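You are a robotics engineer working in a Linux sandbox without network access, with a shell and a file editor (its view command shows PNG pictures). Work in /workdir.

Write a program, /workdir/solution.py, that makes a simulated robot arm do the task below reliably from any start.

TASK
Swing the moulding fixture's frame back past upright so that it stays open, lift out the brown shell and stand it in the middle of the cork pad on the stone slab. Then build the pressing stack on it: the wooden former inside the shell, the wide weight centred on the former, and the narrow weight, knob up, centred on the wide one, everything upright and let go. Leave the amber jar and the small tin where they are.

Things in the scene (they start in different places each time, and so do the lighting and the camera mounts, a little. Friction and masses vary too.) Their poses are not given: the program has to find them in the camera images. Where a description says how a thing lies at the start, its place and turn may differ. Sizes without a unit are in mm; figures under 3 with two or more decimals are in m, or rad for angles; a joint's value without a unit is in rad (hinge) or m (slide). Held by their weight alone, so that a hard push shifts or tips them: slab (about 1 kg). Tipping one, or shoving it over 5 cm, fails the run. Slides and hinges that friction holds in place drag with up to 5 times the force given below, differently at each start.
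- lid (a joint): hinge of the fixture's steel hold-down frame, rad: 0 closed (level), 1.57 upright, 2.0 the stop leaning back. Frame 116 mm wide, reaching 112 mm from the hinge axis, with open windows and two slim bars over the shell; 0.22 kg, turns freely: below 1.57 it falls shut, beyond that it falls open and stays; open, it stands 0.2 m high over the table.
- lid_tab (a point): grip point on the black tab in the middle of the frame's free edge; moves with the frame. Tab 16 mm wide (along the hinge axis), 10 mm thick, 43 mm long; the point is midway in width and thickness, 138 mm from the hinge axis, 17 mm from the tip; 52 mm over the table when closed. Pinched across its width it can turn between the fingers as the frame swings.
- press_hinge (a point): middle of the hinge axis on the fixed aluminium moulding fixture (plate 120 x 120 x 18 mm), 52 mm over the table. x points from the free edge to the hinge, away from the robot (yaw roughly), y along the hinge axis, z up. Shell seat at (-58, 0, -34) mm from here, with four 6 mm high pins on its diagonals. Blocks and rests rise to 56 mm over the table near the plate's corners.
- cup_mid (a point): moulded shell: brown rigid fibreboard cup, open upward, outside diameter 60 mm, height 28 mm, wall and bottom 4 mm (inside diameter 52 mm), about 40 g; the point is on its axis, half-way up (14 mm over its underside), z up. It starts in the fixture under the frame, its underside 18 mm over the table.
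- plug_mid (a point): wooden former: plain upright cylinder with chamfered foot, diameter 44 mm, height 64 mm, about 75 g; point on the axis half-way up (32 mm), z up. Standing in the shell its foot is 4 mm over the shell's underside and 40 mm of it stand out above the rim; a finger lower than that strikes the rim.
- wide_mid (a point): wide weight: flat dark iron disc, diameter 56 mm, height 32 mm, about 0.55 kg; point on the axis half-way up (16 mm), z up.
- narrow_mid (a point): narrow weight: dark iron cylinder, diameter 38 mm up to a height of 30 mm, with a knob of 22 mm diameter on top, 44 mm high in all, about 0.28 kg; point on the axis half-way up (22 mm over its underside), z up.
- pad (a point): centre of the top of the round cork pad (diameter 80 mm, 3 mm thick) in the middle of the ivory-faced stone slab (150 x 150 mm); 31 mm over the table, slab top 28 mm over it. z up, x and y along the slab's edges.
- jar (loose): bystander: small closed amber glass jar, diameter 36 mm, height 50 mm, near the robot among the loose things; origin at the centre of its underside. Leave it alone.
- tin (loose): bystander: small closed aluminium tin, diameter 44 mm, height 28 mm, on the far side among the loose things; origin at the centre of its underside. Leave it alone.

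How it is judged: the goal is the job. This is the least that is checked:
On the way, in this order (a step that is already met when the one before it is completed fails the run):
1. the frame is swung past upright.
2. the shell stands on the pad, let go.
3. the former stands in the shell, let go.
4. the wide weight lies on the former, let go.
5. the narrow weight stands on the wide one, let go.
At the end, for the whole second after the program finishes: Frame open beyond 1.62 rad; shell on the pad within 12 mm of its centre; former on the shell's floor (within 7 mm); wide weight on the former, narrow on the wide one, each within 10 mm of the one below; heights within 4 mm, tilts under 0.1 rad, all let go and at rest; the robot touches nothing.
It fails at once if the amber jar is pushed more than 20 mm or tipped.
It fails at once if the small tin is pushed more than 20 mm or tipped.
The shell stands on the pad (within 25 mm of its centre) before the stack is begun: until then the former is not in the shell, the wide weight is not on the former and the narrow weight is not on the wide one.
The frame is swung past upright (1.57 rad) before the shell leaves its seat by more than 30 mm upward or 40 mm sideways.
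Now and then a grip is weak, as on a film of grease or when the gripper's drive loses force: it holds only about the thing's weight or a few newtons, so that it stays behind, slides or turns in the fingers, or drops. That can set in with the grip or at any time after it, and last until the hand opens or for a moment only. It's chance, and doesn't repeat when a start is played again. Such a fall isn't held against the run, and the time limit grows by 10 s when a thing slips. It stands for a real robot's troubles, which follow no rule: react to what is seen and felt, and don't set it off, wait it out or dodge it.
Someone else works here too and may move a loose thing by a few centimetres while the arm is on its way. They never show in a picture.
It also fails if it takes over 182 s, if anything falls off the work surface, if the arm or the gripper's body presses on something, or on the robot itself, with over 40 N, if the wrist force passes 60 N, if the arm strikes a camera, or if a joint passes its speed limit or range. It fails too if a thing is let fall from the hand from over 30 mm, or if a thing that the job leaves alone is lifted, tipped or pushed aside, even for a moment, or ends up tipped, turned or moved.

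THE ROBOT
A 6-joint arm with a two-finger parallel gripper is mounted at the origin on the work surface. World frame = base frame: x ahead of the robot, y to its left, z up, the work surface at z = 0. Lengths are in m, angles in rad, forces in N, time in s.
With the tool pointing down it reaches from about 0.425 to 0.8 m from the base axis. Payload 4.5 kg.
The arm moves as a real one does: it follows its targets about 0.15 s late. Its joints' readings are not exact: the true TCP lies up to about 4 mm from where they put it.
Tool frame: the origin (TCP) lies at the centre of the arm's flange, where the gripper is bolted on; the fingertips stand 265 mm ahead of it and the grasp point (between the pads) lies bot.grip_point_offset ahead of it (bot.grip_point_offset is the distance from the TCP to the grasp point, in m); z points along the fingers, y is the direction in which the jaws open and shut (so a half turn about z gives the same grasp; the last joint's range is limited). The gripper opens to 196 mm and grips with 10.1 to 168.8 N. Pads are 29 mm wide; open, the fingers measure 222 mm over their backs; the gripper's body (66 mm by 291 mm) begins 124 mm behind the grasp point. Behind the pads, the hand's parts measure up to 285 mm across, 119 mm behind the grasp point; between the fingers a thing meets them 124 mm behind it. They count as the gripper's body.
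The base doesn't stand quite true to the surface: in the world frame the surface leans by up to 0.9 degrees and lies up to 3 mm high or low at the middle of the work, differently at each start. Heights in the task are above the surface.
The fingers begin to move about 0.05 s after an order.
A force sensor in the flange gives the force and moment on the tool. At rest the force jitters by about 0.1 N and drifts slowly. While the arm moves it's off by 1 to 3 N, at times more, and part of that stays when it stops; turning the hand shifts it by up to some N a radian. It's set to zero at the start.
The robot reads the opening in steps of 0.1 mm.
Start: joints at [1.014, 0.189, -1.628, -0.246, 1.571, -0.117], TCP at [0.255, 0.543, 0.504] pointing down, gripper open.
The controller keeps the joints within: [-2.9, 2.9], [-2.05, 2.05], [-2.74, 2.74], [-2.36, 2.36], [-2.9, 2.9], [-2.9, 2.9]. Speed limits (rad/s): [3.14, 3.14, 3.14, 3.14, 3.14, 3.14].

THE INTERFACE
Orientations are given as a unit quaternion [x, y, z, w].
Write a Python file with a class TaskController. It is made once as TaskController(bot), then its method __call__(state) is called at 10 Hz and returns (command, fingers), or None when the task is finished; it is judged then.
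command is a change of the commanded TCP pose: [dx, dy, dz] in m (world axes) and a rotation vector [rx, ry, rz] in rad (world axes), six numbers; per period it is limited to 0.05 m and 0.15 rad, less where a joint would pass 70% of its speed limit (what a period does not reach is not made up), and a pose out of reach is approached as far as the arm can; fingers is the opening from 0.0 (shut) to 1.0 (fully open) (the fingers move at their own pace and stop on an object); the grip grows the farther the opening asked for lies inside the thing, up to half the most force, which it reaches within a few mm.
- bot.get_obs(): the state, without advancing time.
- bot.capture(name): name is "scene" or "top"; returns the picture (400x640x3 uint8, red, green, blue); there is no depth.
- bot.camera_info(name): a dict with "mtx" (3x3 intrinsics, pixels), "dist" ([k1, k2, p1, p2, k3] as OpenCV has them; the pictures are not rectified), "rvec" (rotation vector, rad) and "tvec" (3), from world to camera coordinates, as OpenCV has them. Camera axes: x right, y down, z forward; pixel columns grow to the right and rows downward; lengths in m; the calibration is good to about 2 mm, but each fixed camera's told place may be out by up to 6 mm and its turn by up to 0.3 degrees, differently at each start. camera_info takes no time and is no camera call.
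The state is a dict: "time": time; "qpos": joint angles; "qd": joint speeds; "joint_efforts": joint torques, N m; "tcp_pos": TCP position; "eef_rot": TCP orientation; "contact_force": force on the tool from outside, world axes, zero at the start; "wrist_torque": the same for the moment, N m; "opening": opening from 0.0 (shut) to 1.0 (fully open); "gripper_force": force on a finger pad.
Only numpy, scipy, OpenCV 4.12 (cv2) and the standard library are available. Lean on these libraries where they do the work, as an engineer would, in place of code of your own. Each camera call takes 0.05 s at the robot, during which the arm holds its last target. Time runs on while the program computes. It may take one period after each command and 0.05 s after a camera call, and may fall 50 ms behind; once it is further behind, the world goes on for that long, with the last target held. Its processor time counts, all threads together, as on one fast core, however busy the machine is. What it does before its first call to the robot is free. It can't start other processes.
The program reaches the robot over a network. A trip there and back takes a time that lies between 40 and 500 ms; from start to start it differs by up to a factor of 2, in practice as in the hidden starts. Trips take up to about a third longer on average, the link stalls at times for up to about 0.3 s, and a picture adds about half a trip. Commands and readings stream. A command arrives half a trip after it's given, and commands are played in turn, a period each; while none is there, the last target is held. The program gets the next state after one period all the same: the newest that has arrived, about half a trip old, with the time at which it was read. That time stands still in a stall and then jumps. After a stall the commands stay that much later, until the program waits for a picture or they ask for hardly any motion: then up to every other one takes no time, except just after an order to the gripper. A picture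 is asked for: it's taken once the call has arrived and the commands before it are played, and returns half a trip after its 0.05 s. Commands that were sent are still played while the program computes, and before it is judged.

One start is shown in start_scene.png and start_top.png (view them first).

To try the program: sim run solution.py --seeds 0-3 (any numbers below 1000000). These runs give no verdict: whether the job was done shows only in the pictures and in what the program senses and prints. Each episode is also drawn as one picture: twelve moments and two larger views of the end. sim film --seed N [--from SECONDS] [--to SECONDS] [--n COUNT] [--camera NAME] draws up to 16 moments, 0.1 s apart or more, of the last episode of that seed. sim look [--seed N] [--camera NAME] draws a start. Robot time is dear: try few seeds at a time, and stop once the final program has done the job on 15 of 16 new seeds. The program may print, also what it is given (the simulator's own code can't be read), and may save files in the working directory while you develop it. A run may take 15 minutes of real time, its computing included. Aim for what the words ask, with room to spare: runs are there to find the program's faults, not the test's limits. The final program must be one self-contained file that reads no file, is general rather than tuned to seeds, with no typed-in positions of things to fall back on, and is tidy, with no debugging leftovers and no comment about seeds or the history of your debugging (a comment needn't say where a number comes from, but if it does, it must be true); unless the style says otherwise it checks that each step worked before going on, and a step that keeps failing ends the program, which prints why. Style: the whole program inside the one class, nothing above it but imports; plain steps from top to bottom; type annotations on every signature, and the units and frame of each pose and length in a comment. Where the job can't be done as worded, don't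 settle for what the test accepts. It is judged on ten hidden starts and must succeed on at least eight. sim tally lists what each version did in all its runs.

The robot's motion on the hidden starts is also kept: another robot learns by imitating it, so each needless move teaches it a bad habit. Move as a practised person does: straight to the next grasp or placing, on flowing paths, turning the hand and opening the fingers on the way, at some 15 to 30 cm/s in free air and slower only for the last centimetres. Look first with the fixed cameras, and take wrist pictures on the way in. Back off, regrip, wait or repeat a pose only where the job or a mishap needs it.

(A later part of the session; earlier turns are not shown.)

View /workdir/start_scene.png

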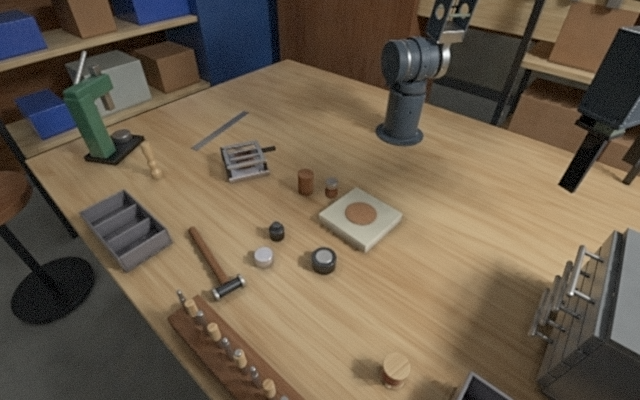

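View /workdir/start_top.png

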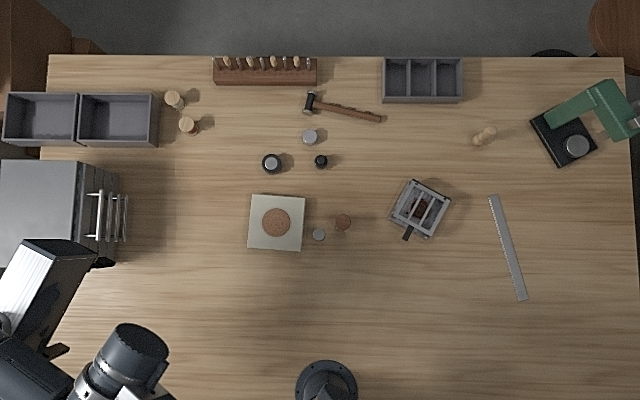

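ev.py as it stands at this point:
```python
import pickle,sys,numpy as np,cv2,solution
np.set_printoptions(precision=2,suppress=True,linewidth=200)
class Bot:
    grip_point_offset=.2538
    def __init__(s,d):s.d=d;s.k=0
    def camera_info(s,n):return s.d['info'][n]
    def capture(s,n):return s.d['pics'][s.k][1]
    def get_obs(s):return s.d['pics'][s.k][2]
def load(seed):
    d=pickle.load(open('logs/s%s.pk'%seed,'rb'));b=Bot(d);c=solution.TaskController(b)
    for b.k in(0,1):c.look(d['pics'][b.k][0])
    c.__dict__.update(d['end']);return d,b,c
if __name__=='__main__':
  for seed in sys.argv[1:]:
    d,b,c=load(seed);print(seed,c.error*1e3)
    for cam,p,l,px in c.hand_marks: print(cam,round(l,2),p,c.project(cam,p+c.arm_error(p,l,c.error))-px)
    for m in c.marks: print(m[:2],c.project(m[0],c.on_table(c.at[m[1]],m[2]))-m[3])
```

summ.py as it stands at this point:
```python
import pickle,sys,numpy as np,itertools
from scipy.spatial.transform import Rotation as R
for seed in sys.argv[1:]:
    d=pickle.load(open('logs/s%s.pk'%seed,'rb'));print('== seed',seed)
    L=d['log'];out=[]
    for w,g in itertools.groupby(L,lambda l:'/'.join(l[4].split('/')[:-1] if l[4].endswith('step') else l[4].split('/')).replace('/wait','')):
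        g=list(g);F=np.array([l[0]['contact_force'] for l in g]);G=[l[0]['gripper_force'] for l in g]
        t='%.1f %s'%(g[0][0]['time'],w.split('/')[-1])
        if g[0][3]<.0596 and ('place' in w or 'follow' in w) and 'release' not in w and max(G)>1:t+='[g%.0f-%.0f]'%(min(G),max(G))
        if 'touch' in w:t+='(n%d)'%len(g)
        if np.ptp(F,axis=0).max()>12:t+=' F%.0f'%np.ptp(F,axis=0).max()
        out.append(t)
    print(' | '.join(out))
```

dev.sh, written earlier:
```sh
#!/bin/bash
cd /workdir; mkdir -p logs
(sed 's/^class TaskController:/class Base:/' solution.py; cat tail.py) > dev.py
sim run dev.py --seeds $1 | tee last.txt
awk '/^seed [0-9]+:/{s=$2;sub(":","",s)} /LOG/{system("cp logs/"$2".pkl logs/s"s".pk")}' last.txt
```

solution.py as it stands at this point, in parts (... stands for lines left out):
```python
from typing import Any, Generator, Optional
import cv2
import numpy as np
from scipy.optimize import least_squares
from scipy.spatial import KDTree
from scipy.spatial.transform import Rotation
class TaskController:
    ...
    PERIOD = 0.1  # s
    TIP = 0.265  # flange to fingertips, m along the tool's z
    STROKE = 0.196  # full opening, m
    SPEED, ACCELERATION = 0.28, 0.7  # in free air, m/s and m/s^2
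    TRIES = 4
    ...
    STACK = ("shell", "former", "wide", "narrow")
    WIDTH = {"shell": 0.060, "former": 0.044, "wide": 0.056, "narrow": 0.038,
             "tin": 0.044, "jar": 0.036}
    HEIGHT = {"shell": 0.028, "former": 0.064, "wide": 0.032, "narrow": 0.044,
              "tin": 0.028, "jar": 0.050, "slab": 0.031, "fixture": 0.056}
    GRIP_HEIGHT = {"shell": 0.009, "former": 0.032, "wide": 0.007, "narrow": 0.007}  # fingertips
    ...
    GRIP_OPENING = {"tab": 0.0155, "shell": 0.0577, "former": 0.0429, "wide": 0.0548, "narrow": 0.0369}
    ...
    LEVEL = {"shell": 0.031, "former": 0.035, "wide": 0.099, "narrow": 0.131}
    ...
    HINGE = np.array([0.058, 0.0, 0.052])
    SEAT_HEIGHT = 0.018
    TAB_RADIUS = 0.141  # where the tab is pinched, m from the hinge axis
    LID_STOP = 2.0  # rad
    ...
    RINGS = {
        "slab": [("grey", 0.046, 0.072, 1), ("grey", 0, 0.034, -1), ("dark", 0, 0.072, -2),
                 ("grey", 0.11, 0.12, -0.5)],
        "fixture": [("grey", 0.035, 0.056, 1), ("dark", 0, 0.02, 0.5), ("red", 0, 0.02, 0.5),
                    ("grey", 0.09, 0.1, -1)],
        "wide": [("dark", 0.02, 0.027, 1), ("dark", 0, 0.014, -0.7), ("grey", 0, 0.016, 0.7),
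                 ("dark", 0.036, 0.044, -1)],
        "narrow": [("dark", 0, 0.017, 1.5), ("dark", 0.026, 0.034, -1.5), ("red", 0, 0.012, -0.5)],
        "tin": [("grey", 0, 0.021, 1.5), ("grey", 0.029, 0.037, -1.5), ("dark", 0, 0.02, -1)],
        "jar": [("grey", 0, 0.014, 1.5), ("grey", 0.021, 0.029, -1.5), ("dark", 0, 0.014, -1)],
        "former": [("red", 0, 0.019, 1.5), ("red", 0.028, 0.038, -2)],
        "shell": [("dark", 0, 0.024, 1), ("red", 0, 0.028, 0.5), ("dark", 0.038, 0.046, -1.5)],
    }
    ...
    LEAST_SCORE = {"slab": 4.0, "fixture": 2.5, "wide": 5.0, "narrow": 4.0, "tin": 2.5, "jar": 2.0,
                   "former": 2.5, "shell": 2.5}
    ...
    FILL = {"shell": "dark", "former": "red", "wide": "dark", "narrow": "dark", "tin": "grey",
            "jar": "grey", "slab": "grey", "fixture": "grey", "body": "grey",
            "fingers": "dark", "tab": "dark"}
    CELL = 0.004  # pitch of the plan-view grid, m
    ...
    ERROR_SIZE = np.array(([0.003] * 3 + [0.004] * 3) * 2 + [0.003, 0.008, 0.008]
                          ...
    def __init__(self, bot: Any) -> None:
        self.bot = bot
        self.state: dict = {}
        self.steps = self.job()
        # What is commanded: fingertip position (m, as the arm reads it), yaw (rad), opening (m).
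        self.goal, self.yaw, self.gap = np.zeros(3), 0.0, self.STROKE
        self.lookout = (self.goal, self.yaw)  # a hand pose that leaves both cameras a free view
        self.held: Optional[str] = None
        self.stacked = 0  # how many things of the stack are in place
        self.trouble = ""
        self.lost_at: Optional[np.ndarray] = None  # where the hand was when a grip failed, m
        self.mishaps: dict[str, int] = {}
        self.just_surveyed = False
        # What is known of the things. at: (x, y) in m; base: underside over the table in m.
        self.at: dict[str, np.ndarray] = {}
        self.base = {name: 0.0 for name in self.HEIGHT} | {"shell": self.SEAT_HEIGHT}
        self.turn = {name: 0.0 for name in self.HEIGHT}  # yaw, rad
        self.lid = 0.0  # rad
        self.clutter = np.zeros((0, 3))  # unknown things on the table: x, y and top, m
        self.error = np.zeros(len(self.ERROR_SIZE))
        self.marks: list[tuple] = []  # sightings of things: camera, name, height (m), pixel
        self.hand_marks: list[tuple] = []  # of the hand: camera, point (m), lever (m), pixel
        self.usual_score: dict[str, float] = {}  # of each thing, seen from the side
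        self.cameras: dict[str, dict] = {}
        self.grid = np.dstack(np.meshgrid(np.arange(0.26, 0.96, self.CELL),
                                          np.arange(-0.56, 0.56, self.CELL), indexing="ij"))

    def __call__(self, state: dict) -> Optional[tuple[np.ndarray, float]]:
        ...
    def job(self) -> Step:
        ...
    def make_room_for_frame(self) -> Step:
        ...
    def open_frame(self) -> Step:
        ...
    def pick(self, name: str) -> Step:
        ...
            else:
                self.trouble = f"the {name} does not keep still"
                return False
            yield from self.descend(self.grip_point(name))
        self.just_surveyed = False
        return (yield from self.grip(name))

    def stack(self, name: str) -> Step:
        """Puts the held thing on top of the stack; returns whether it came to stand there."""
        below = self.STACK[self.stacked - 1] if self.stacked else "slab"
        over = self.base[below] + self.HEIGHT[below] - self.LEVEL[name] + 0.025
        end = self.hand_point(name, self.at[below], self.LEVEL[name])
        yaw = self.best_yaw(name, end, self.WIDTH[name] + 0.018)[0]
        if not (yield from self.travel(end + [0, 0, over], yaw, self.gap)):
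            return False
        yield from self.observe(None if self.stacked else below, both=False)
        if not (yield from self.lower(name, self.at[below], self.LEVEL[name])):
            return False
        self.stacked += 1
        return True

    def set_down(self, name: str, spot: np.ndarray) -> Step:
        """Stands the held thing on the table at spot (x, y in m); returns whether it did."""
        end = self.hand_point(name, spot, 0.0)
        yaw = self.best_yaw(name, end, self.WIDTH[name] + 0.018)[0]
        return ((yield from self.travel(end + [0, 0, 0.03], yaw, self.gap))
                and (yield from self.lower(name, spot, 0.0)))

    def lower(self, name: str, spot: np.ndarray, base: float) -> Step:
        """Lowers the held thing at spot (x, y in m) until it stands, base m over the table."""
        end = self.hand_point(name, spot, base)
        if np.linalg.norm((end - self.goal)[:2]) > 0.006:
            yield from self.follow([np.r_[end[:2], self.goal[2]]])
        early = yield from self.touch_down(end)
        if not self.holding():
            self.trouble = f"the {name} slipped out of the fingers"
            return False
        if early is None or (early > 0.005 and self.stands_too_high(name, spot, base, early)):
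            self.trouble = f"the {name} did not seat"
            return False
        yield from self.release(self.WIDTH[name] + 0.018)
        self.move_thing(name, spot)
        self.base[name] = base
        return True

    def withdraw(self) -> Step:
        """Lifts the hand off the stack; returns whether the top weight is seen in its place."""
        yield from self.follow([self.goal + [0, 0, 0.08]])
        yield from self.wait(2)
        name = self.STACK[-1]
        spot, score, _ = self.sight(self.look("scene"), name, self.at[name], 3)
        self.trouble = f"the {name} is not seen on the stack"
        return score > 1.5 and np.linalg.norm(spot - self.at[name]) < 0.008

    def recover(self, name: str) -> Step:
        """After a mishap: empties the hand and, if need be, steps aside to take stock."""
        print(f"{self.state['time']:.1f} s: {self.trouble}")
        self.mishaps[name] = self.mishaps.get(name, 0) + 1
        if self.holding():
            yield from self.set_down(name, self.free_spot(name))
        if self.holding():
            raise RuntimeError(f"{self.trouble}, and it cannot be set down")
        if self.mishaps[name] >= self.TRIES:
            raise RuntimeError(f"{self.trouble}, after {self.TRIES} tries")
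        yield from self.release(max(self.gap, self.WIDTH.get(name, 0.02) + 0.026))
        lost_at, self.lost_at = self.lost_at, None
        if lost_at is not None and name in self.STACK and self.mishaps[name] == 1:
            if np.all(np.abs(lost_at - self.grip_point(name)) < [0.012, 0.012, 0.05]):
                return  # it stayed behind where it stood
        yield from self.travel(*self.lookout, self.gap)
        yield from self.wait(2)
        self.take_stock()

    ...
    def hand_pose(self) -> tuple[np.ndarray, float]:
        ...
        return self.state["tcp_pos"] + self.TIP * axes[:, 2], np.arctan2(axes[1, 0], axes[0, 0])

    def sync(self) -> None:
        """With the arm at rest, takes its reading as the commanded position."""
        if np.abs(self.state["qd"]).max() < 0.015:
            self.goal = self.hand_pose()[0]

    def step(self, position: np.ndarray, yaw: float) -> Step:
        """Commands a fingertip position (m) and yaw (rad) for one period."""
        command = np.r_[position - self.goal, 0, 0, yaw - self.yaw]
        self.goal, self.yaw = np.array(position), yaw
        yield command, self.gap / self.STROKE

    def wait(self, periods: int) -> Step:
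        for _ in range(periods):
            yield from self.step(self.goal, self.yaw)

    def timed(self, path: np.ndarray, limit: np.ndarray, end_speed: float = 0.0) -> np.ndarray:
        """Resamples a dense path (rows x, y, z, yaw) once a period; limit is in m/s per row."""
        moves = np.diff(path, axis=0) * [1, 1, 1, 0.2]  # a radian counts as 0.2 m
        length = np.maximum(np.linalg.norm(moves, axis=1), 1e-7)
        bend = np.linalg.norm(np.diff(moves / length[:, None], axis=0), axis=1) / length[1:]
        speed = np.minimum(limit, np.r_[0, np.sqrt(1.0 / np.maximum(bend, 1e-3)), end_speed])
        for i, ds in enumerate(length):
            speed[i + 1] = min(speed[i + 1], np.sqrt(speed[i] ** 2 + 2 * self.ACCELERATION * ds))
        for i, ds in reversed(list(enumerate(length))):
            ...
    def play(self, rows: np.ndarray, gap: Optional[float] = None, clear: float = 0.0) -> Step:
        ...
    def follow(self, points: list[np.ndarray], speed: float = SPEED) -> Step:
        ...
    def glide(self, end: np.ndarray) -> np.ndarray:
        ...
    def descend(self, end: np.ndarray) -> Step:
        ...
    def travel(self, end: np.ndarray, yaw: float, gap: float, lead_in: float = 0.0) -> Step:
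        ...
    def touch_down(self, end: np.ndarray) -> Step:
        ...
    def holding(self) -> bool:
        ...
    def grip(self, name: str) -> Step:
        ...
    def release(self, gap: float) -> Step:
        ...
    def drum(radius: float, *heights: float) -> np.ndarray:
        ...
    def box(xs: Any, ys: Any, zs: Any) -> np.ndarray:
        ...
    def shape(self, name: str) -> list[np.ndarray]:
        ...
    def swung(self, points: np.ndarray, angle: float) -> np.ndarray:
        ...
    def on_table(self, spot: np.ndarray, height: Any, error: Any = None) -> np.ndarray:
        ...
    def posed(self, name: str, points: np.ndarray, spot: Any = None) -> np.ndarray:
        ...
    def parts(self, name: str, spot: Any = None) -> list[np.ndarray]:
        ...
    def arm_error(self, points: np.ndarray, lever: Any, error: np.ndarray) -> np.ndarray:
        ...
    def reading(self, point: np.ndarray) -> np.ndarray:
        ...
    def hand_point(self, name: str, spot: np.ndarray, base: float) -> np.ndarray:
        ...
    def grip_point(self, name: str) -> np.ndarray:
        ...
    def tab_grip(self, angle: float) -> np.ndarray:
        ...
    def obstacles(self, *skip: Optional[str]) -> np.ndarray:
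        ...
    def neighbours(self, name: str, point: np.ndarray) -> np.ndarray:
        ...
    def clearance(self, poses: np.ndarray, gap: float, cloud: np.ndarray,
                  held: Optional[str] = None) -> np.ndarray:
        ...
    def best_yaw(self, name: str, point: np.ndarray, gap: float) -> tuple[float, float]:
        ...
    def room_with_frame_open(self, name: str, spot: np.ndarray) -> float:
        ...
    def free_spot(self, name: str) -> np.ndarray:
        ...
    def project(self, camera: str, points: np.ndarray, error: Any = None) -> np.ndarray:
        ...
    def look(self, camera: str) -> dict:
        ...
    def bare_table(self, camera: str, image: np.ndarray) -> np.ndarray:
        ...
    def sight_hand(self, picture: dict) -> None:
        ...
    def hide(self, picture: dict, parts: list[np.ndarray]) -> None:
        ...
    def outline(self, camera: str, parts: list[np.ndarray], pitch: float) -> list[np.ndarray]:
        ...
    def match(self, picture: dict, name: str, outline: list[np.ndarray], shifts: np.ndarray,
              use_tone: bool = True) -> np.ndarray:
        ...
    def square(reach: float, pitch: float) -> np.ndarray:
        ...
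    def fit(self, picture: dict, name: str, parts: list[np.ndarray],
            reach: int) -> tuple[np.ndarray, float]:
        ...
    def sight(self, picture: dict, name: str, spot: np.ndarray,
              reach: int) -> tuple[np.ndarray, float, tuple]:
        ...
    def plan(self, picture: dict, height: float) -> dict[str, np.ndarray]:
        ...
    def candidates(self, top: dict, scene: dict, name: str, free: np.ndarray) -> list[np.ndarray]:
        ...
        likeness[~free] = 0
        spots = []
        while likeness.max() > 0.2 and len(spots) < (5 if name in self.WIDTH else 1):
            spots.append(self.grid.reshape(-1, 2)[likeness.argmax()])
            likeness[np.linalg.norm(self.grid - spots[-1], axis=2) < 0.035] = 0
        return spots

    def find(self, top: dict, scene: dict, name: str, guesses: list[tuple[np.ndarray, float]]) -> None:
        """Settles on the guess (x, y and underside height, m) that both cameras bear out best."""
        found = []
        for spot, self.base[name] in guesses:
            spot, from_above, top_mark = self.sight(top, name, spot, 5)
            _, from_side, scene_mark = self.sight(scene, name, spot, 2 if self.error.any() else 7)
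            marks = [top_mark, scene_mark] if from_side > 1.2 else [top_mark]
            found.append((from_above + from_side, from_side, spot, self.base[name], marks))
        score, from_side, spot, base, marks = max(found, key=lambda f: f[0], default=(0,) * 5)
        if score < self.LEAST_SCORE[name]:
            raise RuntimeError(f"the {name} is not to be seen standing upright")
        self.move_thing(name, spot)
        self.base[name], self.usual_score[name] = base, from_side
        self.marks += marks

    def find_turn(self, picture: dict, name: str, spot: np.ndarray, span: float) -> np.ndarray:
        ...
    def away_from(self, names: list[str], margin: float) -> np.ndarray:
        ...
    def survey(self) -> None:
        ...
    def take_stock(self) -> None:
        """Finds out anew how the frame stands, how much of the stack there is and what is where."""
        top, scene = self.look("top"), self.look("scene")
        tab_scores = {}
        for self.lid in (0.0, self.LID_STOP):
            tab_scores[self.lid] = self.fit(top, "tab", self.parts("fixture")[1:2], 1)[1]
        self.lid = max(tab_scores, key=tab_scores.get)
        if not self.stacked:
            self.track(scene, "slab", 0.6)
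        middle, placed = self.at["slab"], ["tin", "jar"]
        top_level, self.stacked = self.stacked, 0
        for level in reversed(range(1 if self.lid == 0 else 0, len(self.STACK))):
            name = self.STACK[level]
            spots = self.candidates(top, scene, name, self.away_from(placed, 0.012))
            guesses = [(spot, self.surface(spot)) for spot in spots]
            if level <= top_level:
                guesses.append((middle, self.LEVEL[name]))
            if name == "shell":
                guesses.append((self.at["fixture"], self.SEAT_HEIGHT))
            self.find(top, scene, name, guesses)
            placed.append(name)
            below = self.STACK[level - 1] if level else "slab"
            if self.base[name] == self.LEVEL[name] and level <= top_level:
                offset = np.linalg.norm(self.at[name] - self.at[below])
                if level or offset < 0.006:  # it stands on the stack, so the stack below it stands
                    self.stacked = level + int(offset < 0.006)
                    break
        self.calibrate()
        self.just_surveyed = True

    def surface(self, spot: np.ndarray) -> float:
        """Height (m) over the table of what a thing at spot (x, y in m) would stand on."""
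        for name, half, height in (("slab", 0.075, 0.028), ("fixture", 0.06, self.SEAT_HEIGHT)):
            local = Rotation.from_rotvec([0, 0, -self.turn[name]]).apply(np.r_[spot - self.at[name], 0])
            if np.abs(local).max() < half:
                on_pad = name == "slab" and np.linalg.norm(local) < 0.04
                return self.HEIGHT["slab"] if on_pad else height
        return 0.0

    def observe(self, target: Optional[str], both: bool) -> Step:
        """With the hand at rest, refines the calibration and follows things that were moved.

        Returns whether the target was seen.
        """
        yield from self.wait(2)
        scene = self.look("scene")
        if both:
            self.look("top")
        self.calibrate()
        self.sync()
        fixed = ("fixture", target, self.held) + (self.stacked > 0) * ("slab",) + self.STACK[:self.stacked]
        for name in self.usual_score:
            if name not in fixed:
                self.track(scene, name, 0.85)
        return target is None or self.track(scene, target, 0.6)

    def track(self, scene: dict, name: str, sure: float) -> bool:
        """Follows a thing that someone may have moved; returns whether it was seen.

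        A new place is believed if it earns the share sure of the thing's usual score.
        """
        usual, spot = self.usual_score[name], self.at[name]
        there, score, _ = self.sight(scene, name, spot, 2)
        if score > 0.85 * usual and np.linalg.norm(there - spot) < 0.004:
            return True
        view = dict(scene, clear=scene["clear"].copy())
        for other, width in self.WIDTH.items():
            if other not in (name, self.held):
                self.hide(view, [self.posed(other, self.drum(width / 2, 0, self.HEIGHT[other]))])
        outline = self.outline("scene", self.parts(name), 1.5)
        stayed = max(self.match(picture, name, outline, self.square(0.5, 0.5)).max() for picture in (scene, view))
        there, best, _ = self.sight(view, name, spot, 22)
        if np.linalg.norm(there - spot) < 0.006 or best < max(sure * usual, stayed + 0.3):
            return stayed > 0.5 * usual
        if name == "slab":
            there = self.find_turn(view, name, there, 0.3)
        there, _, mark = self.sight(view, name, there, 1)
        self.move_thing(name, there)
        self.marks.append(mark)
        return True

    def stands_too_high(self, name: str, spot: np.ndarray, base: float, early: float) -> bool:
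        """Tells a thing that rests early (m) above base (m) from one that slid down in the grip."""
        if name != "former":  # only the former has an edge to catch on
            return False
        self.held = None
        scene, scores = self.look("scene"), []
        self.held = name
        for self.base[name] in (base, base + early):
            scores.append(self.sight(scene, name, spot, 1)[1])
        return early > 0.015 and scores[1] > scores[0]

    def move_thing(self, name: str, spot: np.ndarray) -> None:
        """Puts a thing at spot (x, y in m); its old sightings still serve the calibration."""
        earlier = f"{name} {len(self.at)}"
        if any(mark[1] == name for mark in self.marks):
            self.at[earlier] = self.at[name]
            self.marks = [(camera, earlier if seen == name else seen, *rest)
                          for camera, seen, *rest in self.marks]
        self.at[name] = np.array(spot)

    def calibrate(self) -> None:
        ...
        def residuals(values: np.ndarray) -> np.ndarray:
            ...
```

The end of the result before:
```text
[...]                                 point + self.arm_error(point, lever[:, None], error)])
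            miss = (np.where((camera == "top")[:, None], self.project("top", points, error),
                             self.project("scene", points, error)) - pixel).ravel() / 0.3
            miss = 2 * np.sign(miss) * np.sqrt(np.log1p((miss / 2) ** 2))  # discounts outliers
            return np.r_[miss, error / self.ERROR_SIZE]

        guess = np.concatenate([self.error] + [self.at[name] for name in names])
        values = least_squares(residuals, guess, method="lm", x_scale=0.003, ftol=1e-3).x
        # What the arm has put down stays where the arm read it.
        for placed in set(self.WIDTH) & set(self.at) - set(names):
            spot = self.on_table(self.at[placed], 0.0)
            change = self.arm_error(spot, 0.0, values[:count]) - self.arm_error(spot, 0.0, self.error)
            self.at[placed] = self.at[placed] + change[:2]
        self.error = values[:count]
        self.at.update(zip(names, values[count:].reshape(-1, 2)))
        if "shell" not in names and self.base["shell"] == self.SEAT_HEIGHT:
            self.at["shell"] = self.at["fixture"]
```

```bash
cd /workdir; cat > ev6.py <<'E'
from ev import *
import copy
S='1 2 3 8 9 10 11 12 13'.split();PIC=[]
for seed in S:
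    d,b,c=load(seed)
    for b.k in range(2,len(d['pics'])):
        cam,im,st,i,snap=d['pics'][b.k]
        if cam!='scene':continue
        c2=copy.copy(c);c2.__dict__.update(copy.deepcopy(snap));c2.state=st;PIC.append((seed,c2,c2.look(cam)))
def at(c,p,n,spot,base):
    ob=c.base[n];c.base[n]=base;o=c.outline('scene',c.parts(n,spot),1.5);c.base[n]=ob
    vis=cv2.remap(p['clear'],o[0][None],None,1).mean()
    return c.match(p,n,o,c.square(1,.5)).max(),vis
for lvl in (1,2,3,4):
  for held in (0,1):
    print('level',lvl,'held',held)
    for seed,c,p in PIC:
        if c.stacked==lvl and (c.held is not None)==held:
            n=c.STACK[lvl-1];s,v=at(c,p,n,c.at[n],c.LEVEL[n])
            off=max(at(c,p,n,c.at[n]+.015*np.array([np.cos(a),np.sin(a)]),c.LEVEL[n])[0] for a in np.arange(0,6.2,.785))
            nx=at(c,p,c.STACK[lvl],c.at[n],c.LEVEL[c.STACK[lvl]])[0] if lvl<4 else 0
            print('  %s: %.1f v%.1f off%.1f next%.1f'%(seed,s,v,off,nx),end='')
    print()
def sc(a,pr=0):
    r=[];e=[]
    for seed,c,p in PIC:
        if c.held=='narrow' or not(c.stacked==4 or (c.stacked==0 and c.lid==0)):continue
        c.shape=lambda n,c=c:[np.vstack([c.drum(a[0],.001,a[1]),c.drum(a[2],a[3])])] if n=='narrow' else solution.TaskController.shape(c,n)
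        s,q,_=c.sight(p,'narrow',c.at['narrow'],3);r.append(q);e.append((c.stacked,*((s-c.at['narrow'])*1e3)))
    if pr:print(np.array(e).T.round(0),np.round(r,1))
    return np.mean(r)
a=np.array([18,27,9.5,43.]);best=sc(a/1e3,1)
for st in(1,1,1,.5):
  for i in range(4):
    for dd in(st,-st):
        b=a.copy();b[i]+=dd;s=sc(b/1e3)
        if s>best:a,best=b,s;break
print(a,best);sc(a/1e3,1)
E
python3 ev6.py; sed -n '/def timed/,/def drum/p' solution.py
```

```text
level 1 held 0
  1: 3.3 v1.0 off1.6 next0.7  2: 0.0 v0.0 off0.0 next0.0  3: 3.5 v1.0 off1.7 next1.0  8: 3.1 v1.0 off2.8 next1.2  9: 3.0 v1.0 off1.6 next0.8  10: 3.0 v1.0 off1.7 next1.1  11: 3.4 v1.0 off2.8 next1.6  12: 2.9 v1.0 off1.4 next0.9  13: 3.0 v1.0 off1.7 next1.1
level 1 held 1
  1: 3.3 v0.6 off1.2 next0.6  2: 3.2 v0.6 off2.2 next1.7  3: 2.6 v0.6 off1.2 next1.0  8: 2.7 v0.6 off2.1 next2.0  9: 2.6 v0.6 off1.5 next1.0  10: 2.6 v0.7 off1.5 next1.9  11: 3.0 v0.7 off2.2 next2.1  12: 3.1 v0.6 off1.4 next0.6  13: 2.2 v0.6 off1.6 next0.9
level 2 held 0
  1: 1.9 v1.0 off1.4 next0.2  2: 2.4 v1.0 off2.2 next0.2  3: 2.5 v1.0 off1.7 next0.3  8: 2.6 v1.0 off2.1 next0.3  9: 1.9 v1.0 off1.6 next0.1  10: 0.0 v0.0 off0.4 next0.0  11: 0.0 v0.0 off0.0 next0.0  12: 2.1 v1.0 off1.6 next0.2  13: 2.3 v1.0 off1.7 next0.3
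level 2 held 1
  1: 1.9 v0.6 off2.2 next0.8  2: 2.6 v0.7 off2.8 next0.6  3: 2.0 v0.6 off2.3 next0.3  8: 2.6 v0.7 off2.6 next0.5  9: 1.5 v0.6 off1.9 next0.2  10: 2.5 v0.7 off2.4 next0.7  11: 2.5 v0.7 off2.4 next1.0  12: 1.6 v0.6 off1.7 next0.3  13: 1.3 v0.6 off1.7 next0.2
level 3 held 0
  1: 4.3 v1.0 off1.8 next0.5  2: 0.0 v0.0 off0.0 next0.0  2: 3.4 v1.0 off2.8 next2.3  2: 3.2 v1.0 off2.7 next2.2  2: 3.3 v1.0 off2.8 next2.4  2: 3.3 v1.0 off2.8 next2.4  2: 3.4 v1.0 off2.9 next2.8  3: 4.7 v1.0 off2.1 next0.6  8: 4.6 v0.5 off3.6 next0.0  9: 4.7 v1.0 off1.2 next0.6  10: 3.3 v1.0 off2.8 next0.1  11: 2.5 v0.5 off2.3 next0.6  12: 4.6 v1.0 off1.1 next0.6  13: 4.3 v1.0 off1.2 next0.7  13: 4.3 v1.0 off1.2 next0.7
level 3 held 1
  1: 4.4 v0.7 off2.0 next0.3  2: 4.5 v0.8 off3.7 next0.4  2: 4.5 v0.8 off3.5 next0.4  3: 4.6 v0.7 off2.4 next0.7  8: 4.3 v0.8 off3.5 next0.2  9: 4.6 v0.7 off1.4 next0.5  10: 3.7 v0.8 off3.1 next0.4  11: 3.6 v0.8 off3.1 next0.4  12: 4.5 v0.6 off1.6 next0.4  13: 4.1 v0.6 off1.2 next0.6
level 4 held 0
  1: 2.6 v1.0 off1.8 next0.0  2: 2.3 v1.0 off2.5 next0.0  2: 2.4 v1.0 off2.6 next0.0  2: 2.8 v1.0 off2.7 next0.0  2: 2.9 v1.0 off2.8 next0.0  3: 2.9 v1.0 off1.8 next0.0  8: 2.3 v1.0 off1.9 next0.0  9: 2.8 v1.0 off1.5 next0.0  10: 2.5 v1.0 off2.3 next0.0  10: 2.5 v1.0 off2.2 next0.0  11: 2.7 v1.0 off2.6 next0.0  12: 2.7 v1.0 off1.3 next0.0  13: 2.6 v1.0 off1.4 next0.0
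level 4 held 1

[[  0.   4.   0.   4.   4.   4.   4.   0.   4.   0.   4.   0.   4.   0.   4.   4.   0.   4.   0.   4.   0.   4.]
 [  0.  -2.  -1.  -5.  -6.  -4.  -3.  -0.   1.  -2.  -1.  -1.   2.   0.  -0.  -0.  -0.   5.  -0.  -0.  -1.   0.]
 [  0.   1.   0.  -8. -11.  -9.  -9.  -0.   1.  -1.  -5.  -1.  -0.   0.  -4.  -4.   0.   2.  -0.  -0.  -1.   0.]] [5.6 3.7 5.9 3.5 3.5 4.1 4.2 6.  4.  5.4 3.3 6.  3.6 5.  3.7 3.6 5.9 3.9 5.6 3.7 5.8 3.3]
[17.5 27.5  8.5 42.5] 4.5517836
[[ 0.  4.  0.  4.  4.  4.  4.  0.  4.  0.  4.  0.  4.  0.  4.  4.  0.  4.  0.  4.  0.  4.]
 [-0. -2. -1. -5. -5. -3. -3. -0.  0. -1. -1. -0.  1.  0. -0. -1.  0. -2. -1. -1. -1. -1.]
 [-0.  1. -0. -8. -9. -9. -9. -0.  1. -1. -6. -1. -1.  0. -6. -6.  0. -5. -1. -0. -1. -1.]] [5.6 3.7 6.  3.6 3.6 4.2 4.3 6.  3.9 5.4 3.4 6.1 3.6 5.  3.7 3.7 5.9 4.  5.6 3.8 5.8 3.2]
    def timed(self, path: np.ndarray, limit: np.ndarray, end_speed: float = 0.0) -> np.ndarray:
        """Resamples a dense path (rows x, y, z, yaw) once a period; limit is in m/s per row."""
        moves = np.diff(path, axis=0) * [1, 1, 1, 0.2]  # a radian counts as 0.2 m
        length = np.maximum(np.linalg.norm(moves, axis=1), 1e-7)
        bend = np.linalg.norm(np.diff(moves / length[:, None], axis=0), axis=1) / length[1:]
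        speed = np.minimum(limit, np.r_[0, np.sqrt(1.0 / np.maximum(bend, 1e-3)), end_speed])
        for i, ds in enumerate(length):
            speed[i + 1] = min(speed[i + 1], np.sqrt(speed[i] ** 2 + 2 * self.ACCELERATION * ds))
        for i, ds in reversed(list(enumerate(length))):
            speed[i] = min(speed[i], np.sqrt(speed[i + 1] ** 2 + 2 * self.ACCELERATION * ds))
        time = np.r_[0, np.cumsum(2 * length / (speed[:-1] + speed[1:]))]
        ticks = np.linspace(0, time[-1], int(time[-1] / self.PERIOD) + 2)[1:]
        return np.column_stack([np.interp(ticks, time, column) for column in path.T])

    def play(self, rows: np.ndarray, gap: Optional[float] = None, clear: float = 0.0) -> Step:
        """Commands rows (x, y, z, yaw), opening to gap (m) once above the height clear (m).

        Returns False, after braking, if what was in the fingers is lost on the way.
        """
        for row in rows:
            if self.held and not self.holding():
                self.trouble = f"the {self.held} slipped out of the fingers"
                self.lost_at = self.hand_pose()[0]
                yield from self.step((self.goal + row[:3]) / 2, self.yaw)
                return False
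            if gap is not None and row[2] >= clear:
                self.gap = gap
            yield from self.step(row[:3], row[3])
        return True

    def follow(self, points: list[np.ndarray], speed: float = SPEED) -> Step:
        """Moves through fingertip positions (m) at up to speed (m/s) without turning the hand."""
        points = np.array(points if len(points) > 1 else np.linspace(self.goal, points[0], 30))
        path = np.c_[points, np.full(len(points), self.yaw)]
        return (yield from self.play(self.timed(path, np.full(len(path), speed))))

    def glide(self, end: np.ndarray) -> np.ndarray:
        """A path (m) down to end that takes up any sideways correction first."""
        u = np.linspace(0, 1, 30)[:, None]
        return self.goal + np.c_[1 - (1 - u) ** 4, 1 - (1 - u) ** 4, u] * (end - self.goal)

    def descend(self, end: np.ndarray) -> Step:
        """Lowers the open hand to end (m)."""
        yield from self.follow(list(self.glide(end)), 0.12)

    def travel(self, end: np.ndarray, yaw: float, gap: float, lead_in: float = 0.0) -> Step:
        """Rises clear, arches over what stands in the way and comes down on end (m).

        The hand turns to yaw (rad) and opens to gap (m) on the way. The last lead_in m are
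        vertical and slow.
        """
        cloud = self.obstacles(self.held)
        hang = self.GRIP_HEIGHT[self.held] if self.held else 0.0
        near = np.linalg.norm(cloud[:, :2] - self.goal[:2], axis=1) < 0.036
        start = self.goal + [0, 0, 0.025 if self.held else 0.005]
        start[2] = max(start[2], cloud[near, 2].max(initial=0) + hang + 0.004)
        finish = end + [0, 0, lead_in]
        u = np.linspace(0, 1, 60)[:, None]
        ease = 3 * u ** 2 - 2 * u ** 3
        for top in max(start[2], finish[2]) + np.arange(0.02, 0.3, 0.015):
            arch = np.c_[start[:2] + ease * (finish - start)[:2],
                         (1 - u) ** 3 * start[2] + 3 * u * (1 - u) * top + u ** 3 * finish[2],
                         self.yaw + ease * (yaw - self.yaw)]
            room = self.clearance(arch[::2], max(gap, self.gap), cloud, self.held)
            wanted = np.minimum(room[0] + 0.08 * u[::2, 0], room[-1] + 0.08 * u[::-2, 0])
            if np.all(room > np.minimum(wanted, 0.028) - 0.002):
                break
        rise = np.linspace(np.r_[self.goal, self.yaw], arch[0], 10, endpoint=False)
        drop = np.linspace(arch[-1], np.r_[end, yaw], 13)[1:13 if lead_in else 1]
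        path = np.vstack([rise, arch, drop])
        limit = np.r_[np.full(len(path) - len(drop), self.SPEED), np.full(len(drop), 0.12)]
        return (yield from self.play(self.timed(path, limit), gap, start[2]))

    def touch_down(self, end: np.ndarray) -> Step:
        """Comes down on end (m) until the held thing is felt to rest on something.

        Returns how far above end that was (m), or None if nothing was met.
        """
        path = np.c_[self.glide(end + [0, 0, 0.0015]), np.full(30, self.yaw)]
        limit = np.minimum(0.08, 0.006 + 4 * (path[:, 2] - path[-1, 2]))
        creep = path[-1] - np.outer(np.arange(1, 14), [0, 0, 0.0006, 0])
        rest = self.state["contact_force"][2]
        for row in np.vstack([self.timed(path, limit, 0.006), creep]):
            if self.state["contact_force"][2] - rest > 4.5:
                height = self.hand_pose()[0][2]
                yield from self.step(np.r_[self.goal[:2], min(height, self.goal[2] + 0.002)], self.yaw)
                return height - end[2]
            if not self.holding():
                break
            yield from self.step(row[:3], self.yaw)
        return None

    def holding(self) -> bool:
        """Whether something keeps the fingers from closing to the commanded opening."""
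        apart = self.state["opening"] * self.STROKE - self.gap > 0.00025
        return self.held is not None and (apart or self.state["gripper_force"] > 1)

    def grip(self, name: str) -> Step:
        """Closes the fingers on a thing; returns whether the pads bear on it at its width."""
        yield from self.wait(1)
        self.gap = self.GRIP_OPENING[name]
        for _ in range(15):
            yield from self.wait(1)
            excess = self.state["opening"] * self.STROKE - self.gap
            if excess < 0.003 and self.state["gripper_force"] > 10:
                self.held = name
                return True
        self.trouble = f"the fingers got no firm hold of the {name}"
        if 0.00025 < excess < 0.003:  # it is there, but the grip is weak
            self.lost_at = self.hand_pose()[0]
        return False

    def release(self, gap: float) -> Step:
        """Opens the fingers to gap (m)."""
        self.gap, self.held = gap, None
        for _ in range(10):
            yield from self.wait(1)
            if self.state["opening"] * self.STROKE > gap - 0.012:
                return

    # ------------------------------------------------------------------ geometry

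    @staticmethod
    def drum(radius: float, *heights: float) -> np.ndarray:
```

```bash
cd /workdir; python3 - <<'E'
exec(open('ed.py').read())
between('    def stack(self','    def set_down(','''    def stack(self, name: str) -> Step:
        """Puts the held thing on top of the stack; returns whether it came to stand there."""
        below = self.STACK[self.stacked - 1] if self.stacked else "slab"
        over = self.base[below] + self.HEIGHT[below] - self.LEVEL[name] + 0.025
        end = self.hand_point(name, self.at[below], self.LEVEL[name])
        yaw = self.best_yaw(name, end, self.WIDTH[name] + 0.018)[0]
        # The bare slab may be moved at any time; a stack that was just seen needs no second look.
        checked = self.stacked > 0 and self.evidence(self.last_view, below, self.at[below]) > 1.8
        if not (yield from self.travel(end + [0, 0, over], yaw, self.gap, end_speed=0.08 * checked)):
            return False
        if not checked:
            seen = yield from self.observe(None if self.stacked else "slab", both=False)
            if self.stacked:
                seen = self.evidence(self.last_view, below, self.at[below]) > 1.0
            if not seen and name not in self.mishaps:
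                self.trouble = f"the {below} is not where it was"
                return False
        if not (yield from self.lower(name, self.at[below], self.LEVEL[name])):
            return False
        self.stacked += 1
        return True

''')
rep('''self.travel(end + [0, 0, 0.03], yaw, self.gap))''','''self.travel(end + [0, 0, 0.03], yaw, self.gap, end_speed=0.08))''')
rep('''        if early is None or (early > 0.005 and self.stands_too_high(name, spot, base, early)):''',
'''        if early is None or (name == "former" and early > 0.015 and self.on_rim(spot, base, early)):''')
between('    def stands_too_high(','    def move_thing(','''    def evidence(self, picture: dict, name: str, spot: np.ndarray) -> float:
        """How well a picture bears out that a thing is at spot (x, y in m)."""
        outline = self.outline(picture["camera"], self.parts(name, spot), 1.5)
        return self.match(picture, name, outline, self.square(1, 0.5)).max()

    def on_rim(self, spot: np.ndarray, base: float, early: float) -> bool:
        """Whether the former, felt early m too soon, rests that far over base (m) at spot (x, y).

        If it does not, it has only slid down between the fingers.
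        """
        self.held = None  # so that it is not masked
        scene, scores = self.look("scene"), []
        self.held = "former"
        for self.base["former"] in (base, base + early):
            scores.append(self.evidence(scene, "former", spot))
        return scores[1] > scores[0]

''')
between('        spot, score, _ = self.sight(self.look("scene"), name','    def recover(','''        self.trouble = f"the {name} is not seen on the stack"
        return self.evidence(self.look("scene"), name, self.at[name]) > 1.5

''')
rep('[0.012, 0.012, 0.05]','[0.007, 0.007, 0.055]')
between('    def step(self','    def timed(','''    def step(self, position: np.ndarray, yaw: float) -> Step:
        """Commands a fingertip position (m) and yaw (rad) for one period."""
        command = np.r_[position - self.goal, 0, 0, yaw - self.yaw]
        self.goal, self.yaw = np.array(position), yaw
        yield command, self.gap / self.STROKE
        self.lift_forces = self.lift_forces[-8:] + [self.state["contact_force"][2]]
        due = min(self.PAD_STIFFNESS * (self.state["opening"] * self.STROKE - self.gap), 80)
        self.weak_grip |= self.held is not None and self.state["gripper_force"] < 0.6 * due

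    def wait(self, periods: int) -> Step:
        for _ in range(periods):
            yield from self.step(self.goal, self.yaw)

''')
rep('''        speed = np.minimum(limit, np.r_[0, np.sqrt(1.0 / np.maximum(bend, 1e-3)), end_speed])
''','''        speed = np.minimum(limit, np.r_[self.speed, np.sqrt(1 / np.maximum(bend, 1e-3)), end_speed])
        self.speed = end_speed
''')
between('    def play(','    def follow(','''    def play(self, rows: np.ndarray, gap: Optional[float] = None, clear: float = 0.0) -> Step:
        """Commands rows (x, y, z, yaw), setting the fingers to gap (m) on the way.

        The fingers wait until the arm, which lags, is really above the height clear (m).
        Returns False, after braking, if what was in the fingers is lost.
        """
        for row in rows:
            tips = self.hand_pose()[0]
            if self.held and not self.holding():
                self.trouble, self.lost_at = f"the {self.held} slipped out of the fingers", tips
                self.speed = 0.0
                yield from self.step((self.goal + row[:3]) / 2, self.yaw)
                return False
            if gap is not None and (tips[2] > clear or np.linalg.norm((tips - rows[0, :3])[:2]) > 0.05):
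                self.gap = gap
            yield from self.step(row[:3], row[3])
        self.gap = self.gap if gap is None else gap
        return True

''')
rep('''    def travel(self, end: np.ndarray, yaw: float, gap: float, lead_in: float = 0.0) -> Step:''','''    def travel(self, end: np.ndarray, yaw: float, gap: float, lead_in: float = 0.0,
               end_speed: float = 0.0) -> Step:''')
rep('''        vertical and slow.
''','''        vertical and slow; end_speed is in m/s. Returns False if a held thing is lost.
''')
rep('0.025 if self.held else 0.005','0.03 if self.held else 0.005')
rep('self.play(self.timed(path, limit), gap, start[2])','self.play(self.timed(path, limit, end_speed), gap, start[2] - 0.004)')
between('    def touch_down(','    def holding(','''    def touch_down(self, end: np.ndarray) -> Step:
        """Comes down on end (m) until the held thing is felt to rest on something.

        Returns how far above end that was (m), or None if nothing was met.
        """
        rest = np.median(self.lift_forces)
        for _ in range(3):
            stop = end[2] + 0.0015 if self.goal[2] > end[2] + 0.002 else self.goal[2] - 0.0005
            path = np.c_[self.glide(np.r_[end[:2], stop]), np.full(30, self.yaw)]
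            # After a weak grip the thing may hang lower, so the whole way is taken gently.
            limit = np.minimum(0.015 if self.weak_grip else 0.08, 0.007 + 5 * (path[:, 2] - stop))
            creep = path[-1] - np.outer(np.arange(1, 13), [0, 0, 0.0007, 0])
            rows, self.speed = np.vstack([self.timed(path, limit, 0.007), creep]), 0.0
            for row in rows:
                if self.state["contact_force"][2] - rest > 4.5 or not self.holding():
                    break
                yield from self.step(row[:3], self.yaw)
            else:
                return None
            height = self.hand_pose()[0][2]
            yield from self.step(np.r_[self.goal[:2], height - 0.0004], self.yaw)
            if height < end[2] + 0.003 or not self.holding():
                return height - end[2]
            # Too soon: a real contact is felt again just below, a jolt of the arm is not.
            yield from self.wait(3)
            for _ in range(12):
                if self.state["contact_force"][2] - rest > 2.5:
                    return self.hand_pose()[0][2] - end[2]
                yield from self.step(self.goal - [0, 0, 0.0007], self.yaw)
        return None

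''')
rep('''                self.held = name
                return True
''','''                self.held, self.weak_grip = name, False
                return True
''')
rep('''        self.held: Optional[str] = None
''','''        self.speed = 0.0  # with which the last path ended, m/s
        self.lift_forces = [0.0]  # the latest upward forces on the hand, N
        self.held: Optional[str] = None
        self.weak_grip = False  # whether the pad force has sagged since the last grip
''')
rep('''        self.cameras: dict''','''        self.last_view: dict = {}  # the latest picture from the side
        self.cameras: dict''')
rep('''    TRIES = 4
''','''    PAD_STIFFNESS = 38e3  # pad force per m that the opening exceeds the commanded one, N/m
    TRIES = 4
''')
rep('''        scene = self.look("scene")
        if both:''','''        scene = self.last_view = self.look("scene")
        if both:''')
rep('''        outline = self.outline("scene", self.parts(name), 1.5)
        stayed = max(self.match(picture, name, outline, self.square(0.5, 0.5)).max() for picture in (scene, view))
''','''        stayed = max(self.evidence(picture, name, spot, 0.5) for picture in (scene, view))
''')
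rep('''    def evidence(self, picture: dict, name: str, spot: np.ndarray) -> float:
        """How well a picture bears out that a thing is at spot (x, y in m)."""''','''    def evidence(self, picture: dict, name: str, spot: np.ndarray, slack: float = 1.0) -> float:
        """How well a picture bears out that a thing is within slack pixels of spot (x, y in m)."""''')
rep('self.square(1, 0.5)).max()','self.square(slack, 0.5)).max()')
between('        middle, placed = ','    def surface(','''        top_level, self.stacked, found = self.stacked, 0, ["tin", "jar"]
        for level in reversed(range(0 if self.lid else 1, len(self.STACK))):
            name = self.STACK[level]
            due = self.at[self.STACK[level - 1] if level else "slab"]
            spots = self.candidates(top, scene, name, self.away_from(found, 0.012))
            guesses = [(spot, self.surface(spot)) for spot in spots]
            if level <= top_level:
                guesses.append((due, self.LEVEL[name]))
            if name == "shell":
                guesses.append((self.at["fixture"], self.SEAT_HEIGHT))
            best = self.find(top, scene, name, guesses)
            found.append(name)
            if level <= top_level and self.base[name] == self.LEVEL[name]:
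                # It stands on the stack, so all below it stand. It is retaken unless centred.
                self.stacked = level
                if self.evidence(top, name, due) + self.evidence(scene, name, due) > best - 0.5:
                    self.stacked += 1
                    if name == "narrow":  # dark on dark, its sightings would only mislead
                        self.marks = [mark for mark in self.marks if mark[1] != name]
                break
        self.calibrate()
        self.just_surveyed = True

''')
rep('''guesses: list[tuple[np.ndarray, float]]) -> None:
        """Settles on the guess (x, y and underside height, m) that both cameras bear out best."""''','''guesses: list[tuple[np.ndarray, float]]) -> float:
        """Settles on the best guess (x, y and underside height, m); returns both cameras' score."""''')
rep('''        self.marks += marks
''','''        self.marks += marks
        return score
''')
save()
E
./dev.sh 2 | grep -v drawn; ./dev.sh 7 | grep -v drawn; ./dev.sh 14-21 | grep -v drawn; python3 summ.py 7 14
```

```text
seed 2: stopped at 21.68 s: the program stopped with an error, or used up its computing time (21.68 s, 0.57 s of it while the program computed)
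  peaks (forces smoothed over 0.04 s; joint_speed as a share of its limit): {'wrist_N': 14.22, 'joint_speed': 0.32}; upsets: ['slab was moved 19 mm at 10.7 s']
  printed:
    Traceback (most recent call last):
      File "/workdir/dev.py", line 946, in __call__
        if r is None or (np.linalg.norm(st['contact_force'])>40 and len(s._log)%2) or len(s._log)%100==0: s._save()
                                                                                                          ~~~~~~~^^
      File "/workdir/dev.py", line 939, in _save
        _pk.dump(dict(log=s._log,pics=s._pics,info=I,end=s._snap()),open('/workdir/logs/%s.pkl'%s._id,'wb'))
        ~~~~~~~~^^^^^^^^^^^^^^^^^^^^^^^^^^^^^^^^^^^^^^^^^^^^^^^^^^^^^^^^^^^^^^^^^^^^^^^^^^^^^^^^^^^^^^^^^^^^
    OSError: [Errno 27] File too large
    LOG 518284
1 run
seed 7: stopped at 32.12 s: the program stopped with an error, or used up its computing time (32.12 s, 0.53 s of it while the program computed)
  peaks (forces smoothed over 0.04 s; joint_speed as a share of its limit): {'wrist_N': 15.87, 'joint_speed': 0.36}
  printed:
    Traceback (most recent call last):
      File "/workdir/dev.py", line 946, in __call__
        if r is None or (np.linalg.norm(st['contact_force'])>40 and len(s._log)%2) or len(s._log)%100==0: s._save()
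                                                                                                          ~~~~~~~^^
      File "/workdir/dev.py", line 939, in _save
        _pk.dump(dict(log=s._log,pics=s._pics,info=I,end=s._snap()),open('/workdir/logs/%s.pkl'%s._id,'wb'))
        ~~~~~~~~^^^^^^^^^^^^^^^^^^^^^^^^^^^^^^^^^^^^^^^^^^^^^^^^^^^^^^^^^^^^^^^^^^^^^^^^^^^^^^^^^^^^^^^^^^^^
    OSError: [Errno 27] File too large
    LOG 747484
1 run
seed 14: stopped at 31.60 s: the program stopped with an error, or used up its computing time (31.6 s, 0.55 s of it while the program computed)
  peaks (forces smoothed over 0.04 s; joint_speed as a share of its limit): {'wrist_N': 11.78, 'joint_speed': 0.29}
  printed:
    Traceback (most recent call last):
      File "/workdir/dev.py", line 946, in __call__
        if r is None or (np.linalg.norm(st['contact_force'])>40 and len(s._log)%2) or len(s._log)%100==0: s._save()
                                                                                                          ~~~~~~~^^
      File "/workdir/dev.py", line 939, in _save
        _pk.dump(dict(log=s._log,pics=s._pics,info=I,end=s._snap()),open('/workdir/logs/%s.pkl'%s._id,'wb'))
        ~~~~~~~~^^^^^^^^^^^^^^^^^^^^^^^^^^^^^^^^^^^^^^^^^^^^^^^^^^^^^^^^^^^^^^^^^^^^^^^^^^^^^^^^^^^^^^^^^^^^
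    OSError: [Errno 27] File too large
    LOG 270112
seed 15: stopped at 31.64 s: the program stopped with an error, or used up its computing time (31.64 s, 0.59 s of it while the program computed)
  peaks (forces smoothed over 0.04 s; joint_speed as a share of its limit): {'wrist_N': 11.63, 'joint_speed': 0.34}
  printed:
    Traceback (most recent call last):
      File "/workdir/dev.py", line 946, in __call__
        if r is None or (np.linalg.norm(st['contact_force'])>40 and len(s._log)%2) or len(s._log)%100==0: s._save()
                                                                                                          ~~~~~~~^^
      File "/workdir/dev.py", line 939, in _save
        _pk.dump(dict(log=s._log,pics=s._pics,info=I,end=s._snap()),open('/workdir/logs/%s.pkl'%s._id,'wb'))
        ~~~~~~~~^^^^^^^^^^^^^^^^^^^^^^^^^^^^^^^^^^^^^^^^^^^^^^^^^^^^^^^^^^^^^^^^^^^^^^^^^^^^^^^^^^^^^^^^^^^^
    OSError: [Errno 27] File too large
    LOG 423424
    24.0 s: the wide slipped out of the fingers
seed 16: stopped at 31.53 s: the program stopped with an error, or used up its computing time (31.53 s, 0.57 s of it while the program computed)
  peaks (forces smoothed over 0.04 s; joint_speed as a share of its limit): {'wrist_N': 10.69, 'joint_speed': 0.33}; upsets: ['slab was moved 20 mm at 12.4 s']
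  printed:
    Traceback (most recent call last):
      File "/workdir/dev.py", line 946, in __call__
        if r is None or (np.linalg.norm(st['contact_force'])>40 and len(s._log)%2) or len(s._log)%100==0: s._save()
                                                                                                          ~~~~~~~^^
      File "/workdir/dev.py", line 939, in _save
        _pk.dump(dict(log=s._log,pics=s._pics,info=I,end=s._snap()),open('/workdir/logs/%s.pkl'%s._id,'wb'))
        ~~~~~~~~^^^^^^^^^^^^^^^^^^^^^^^^^^^^^^^^^^^^^^^^^^^^^^^^^^^^^^^^^^^^^^^^^^^^^^^^^^^^^^^^^^^^^^^^^^^^
    OSError: [Errno 27] File too large
    LOG 313221
seed 17: stopped at 32.07 s: the program stopped with an error, or used up its computing time (32.07 s, 0.4 s of it while the program computed)
  peaks (forces smoothed over 0.04 s; joint_speed as a share of its limit): {'wrist_N': 14.36, 'joint_speed': 0.34}
  printed:
    Traceback (most recent call last):
      File "/workdir/dev.py", line 946, in __call__
        if r is None or (np.linalg.norm(st['contact_force'])>40 and len(s._log)%2) or len(s._log)%100==0: s._save()
                                                                                                          ~~~~~~~^^
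      File "/workdir/dev.py", line 939, in _save
        _pk.dump(dict(log=s._log,pics=s._pics,info=I,end=s._snap()),open('/workdir/logs/%s.pkl'%s._id,'wb'))
        ~~~~~~~~^^^^^^^^^^^^^^^^^^^^^^^^^^^^^^^^^^^^^^^^^^^^^^^^^^^^^^^^^^^^^^^^^^^^^^^^^^^^^^^^^^^^^^^^^^^^
    OSError: [Errno 27] File too large
    LOG 123001
seed 18: stopped at 32.40 s: the program stopped with an error, or used up its computing time (32.4 s, 0.97 s of it while the program computed)
  peaks (forces smoothed over 0.04 s; joint_speed as a share of its limit): {'wrist_N': 18.94, 'joint_speed': 0.31}; upsets: ['slab was moved 35 mm at 13.0 s']
  printed:
    Traceback (most recent call last):
      File "/workdir/dev.py", line 946, in __call__
        if r is None or (np.linalg.norm(st['contact_force'])>40 and len(s._log)%2) or len(s._log)%100==0: s._save()
                                                                                                          ~~~~~~~^^
      File "/workdir/dev.py", line 939, in _save
        _pk.dump(dict(log=s._log,pics=s._pics,info=I,end=s._snap()),open('/workdir/logs/%s.pkl'%s._id,'wb'))
        ~~~~~~~~^^^^^^^^^^^^^^^^^^^^^^^^^^^^^^^^^^^^^^^^^^^^^^^^^^^^^^^^^^^^^^^^^^^^^^^^^^^^^^^^^^^^^^^^^^^^
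    OSError: [Errno 27] File too large
    LOG 349013
    14.1 s: the slab is not where it was
seed 19: stopped at 31.42 s: the program stopped with an error, or used up its computing time (31.42 s, 0.45 s of it while the program computed)
  peaks (forces smoothed over 0.04 s; joint_speed as a share of its limit): {'wrist_N': 12.52, 'joint_speed': 0.3}
  printed:
    Traceback (most recent call last):
      File "/workdir/dev.py", line 946, in __call__
        if r is None or (np.linalg.norm(st['contact_force'])>40 and len(s._log)%2) or len(s._log)%100==0: s._save()
                                                                                                          ~~~~~~~^^
      File "/workdir/dev.py", line 939, in _save
        _pk.dump(dict(log=s._log,pics=s._pics,info=I,end=s._snap()),open('/workdir/logs/%s.pkl'%s._id,'wb'))
        ~~~~~~~~^^^^^^^^^^^^^^^^^^^^^^^^^^^^^^^^^^^^^^^^^^^^^^^^^^^^^^^^^^^^^^^^^^^^^^^^^^^^^^^^^^^^^^^^^^^^
    OSError: [Errno 27] File too large
    LOG 891520
seed 20: stopped at 31.65 s: the program stopped with an error, or used up its computing time (31.65 s, 0.53 s of it while the program computed)
  peaks (forces smoothed over 0.04 s; joint_speed as a share of its limit): {'wrist_N': 12.16, 'joint_speed': 0.31}; upsets: ['slab was moved 26 mm at 12.1 s']
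  printed:
    Traceback (most recent call last):
      File "/workdir/dev.py", line 946, in __call__
        if r is None or (np.linalg.norm(st['contact_force'])>40 and len(s._log)%2) or len(s._log)%100==0: s._save()
                                                                                                          ~~~~~~~^^
      File "/workdir/dev.py", line 939, in _save
        _pk.dump(dict(log=s._log,pics=s._pics,info=I,end=s._snap()),open('/workdir/logs/%s.pkl'%s._id,'wb'))
        ~~~~~~~~^^^^^^^^^^^^^^^^^^^^^^^^^^^^^^^^^^^^^^^^^^^^^^^^^^^^^^^^^^^^^^^^^^^^^^^^^^^^^^^^^^^^^^^^^^^^
    OSError: [Errno 27] File too large
    LOG 088107
seed 21: stopped at 31.36 s: the program stopped with an error, or used up its computing time (31.36 s, 0.43 s of it while the program computed)
  peaks (forces smoothed over 0.04 s; joint_speed as a share of its limit): {'wrist_N': 16.93, 'joint_speed': 0.33}
  printed:
    Traceback (most recent call last):
      File "/workdir/dev.py", line 946, in __call__
        if r is None or (np.linalg.norm(st['contact_force'])>40 and len(s._log)%2) or len(s._log)%100==0: s._save()
                                                                                                          ~~~~~~~^^
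      File "/workdir/dev.py", line 939, in _save
        _pk.dump(dict(log=s._log,pics=s._pics,info=I,end=s._snap()),open('/workdir/logs/%s.pkl'%s._id,'wb'))
        ~~~~~~~~^^^^^^^^^^^^^^^^^^^^^^^^^^^^^^^^^^^^^^^^^^^^^^^^^^^^^^^^^^^^^^^^^^^^^^^^^^^^^^^^^^^^^^^^^^^^
    OSError: [Errno 27] File too large
    LOG 050939
8 run
Traceback (most recent call last):
  File "/workdir/summ.py", line 4, in <module>
    d=pickle.load(open('logs/s%s.pk'%seed,'rb'));print('== seed',seed)
_pickle.UnpicklingError: pickle data was truncated
```

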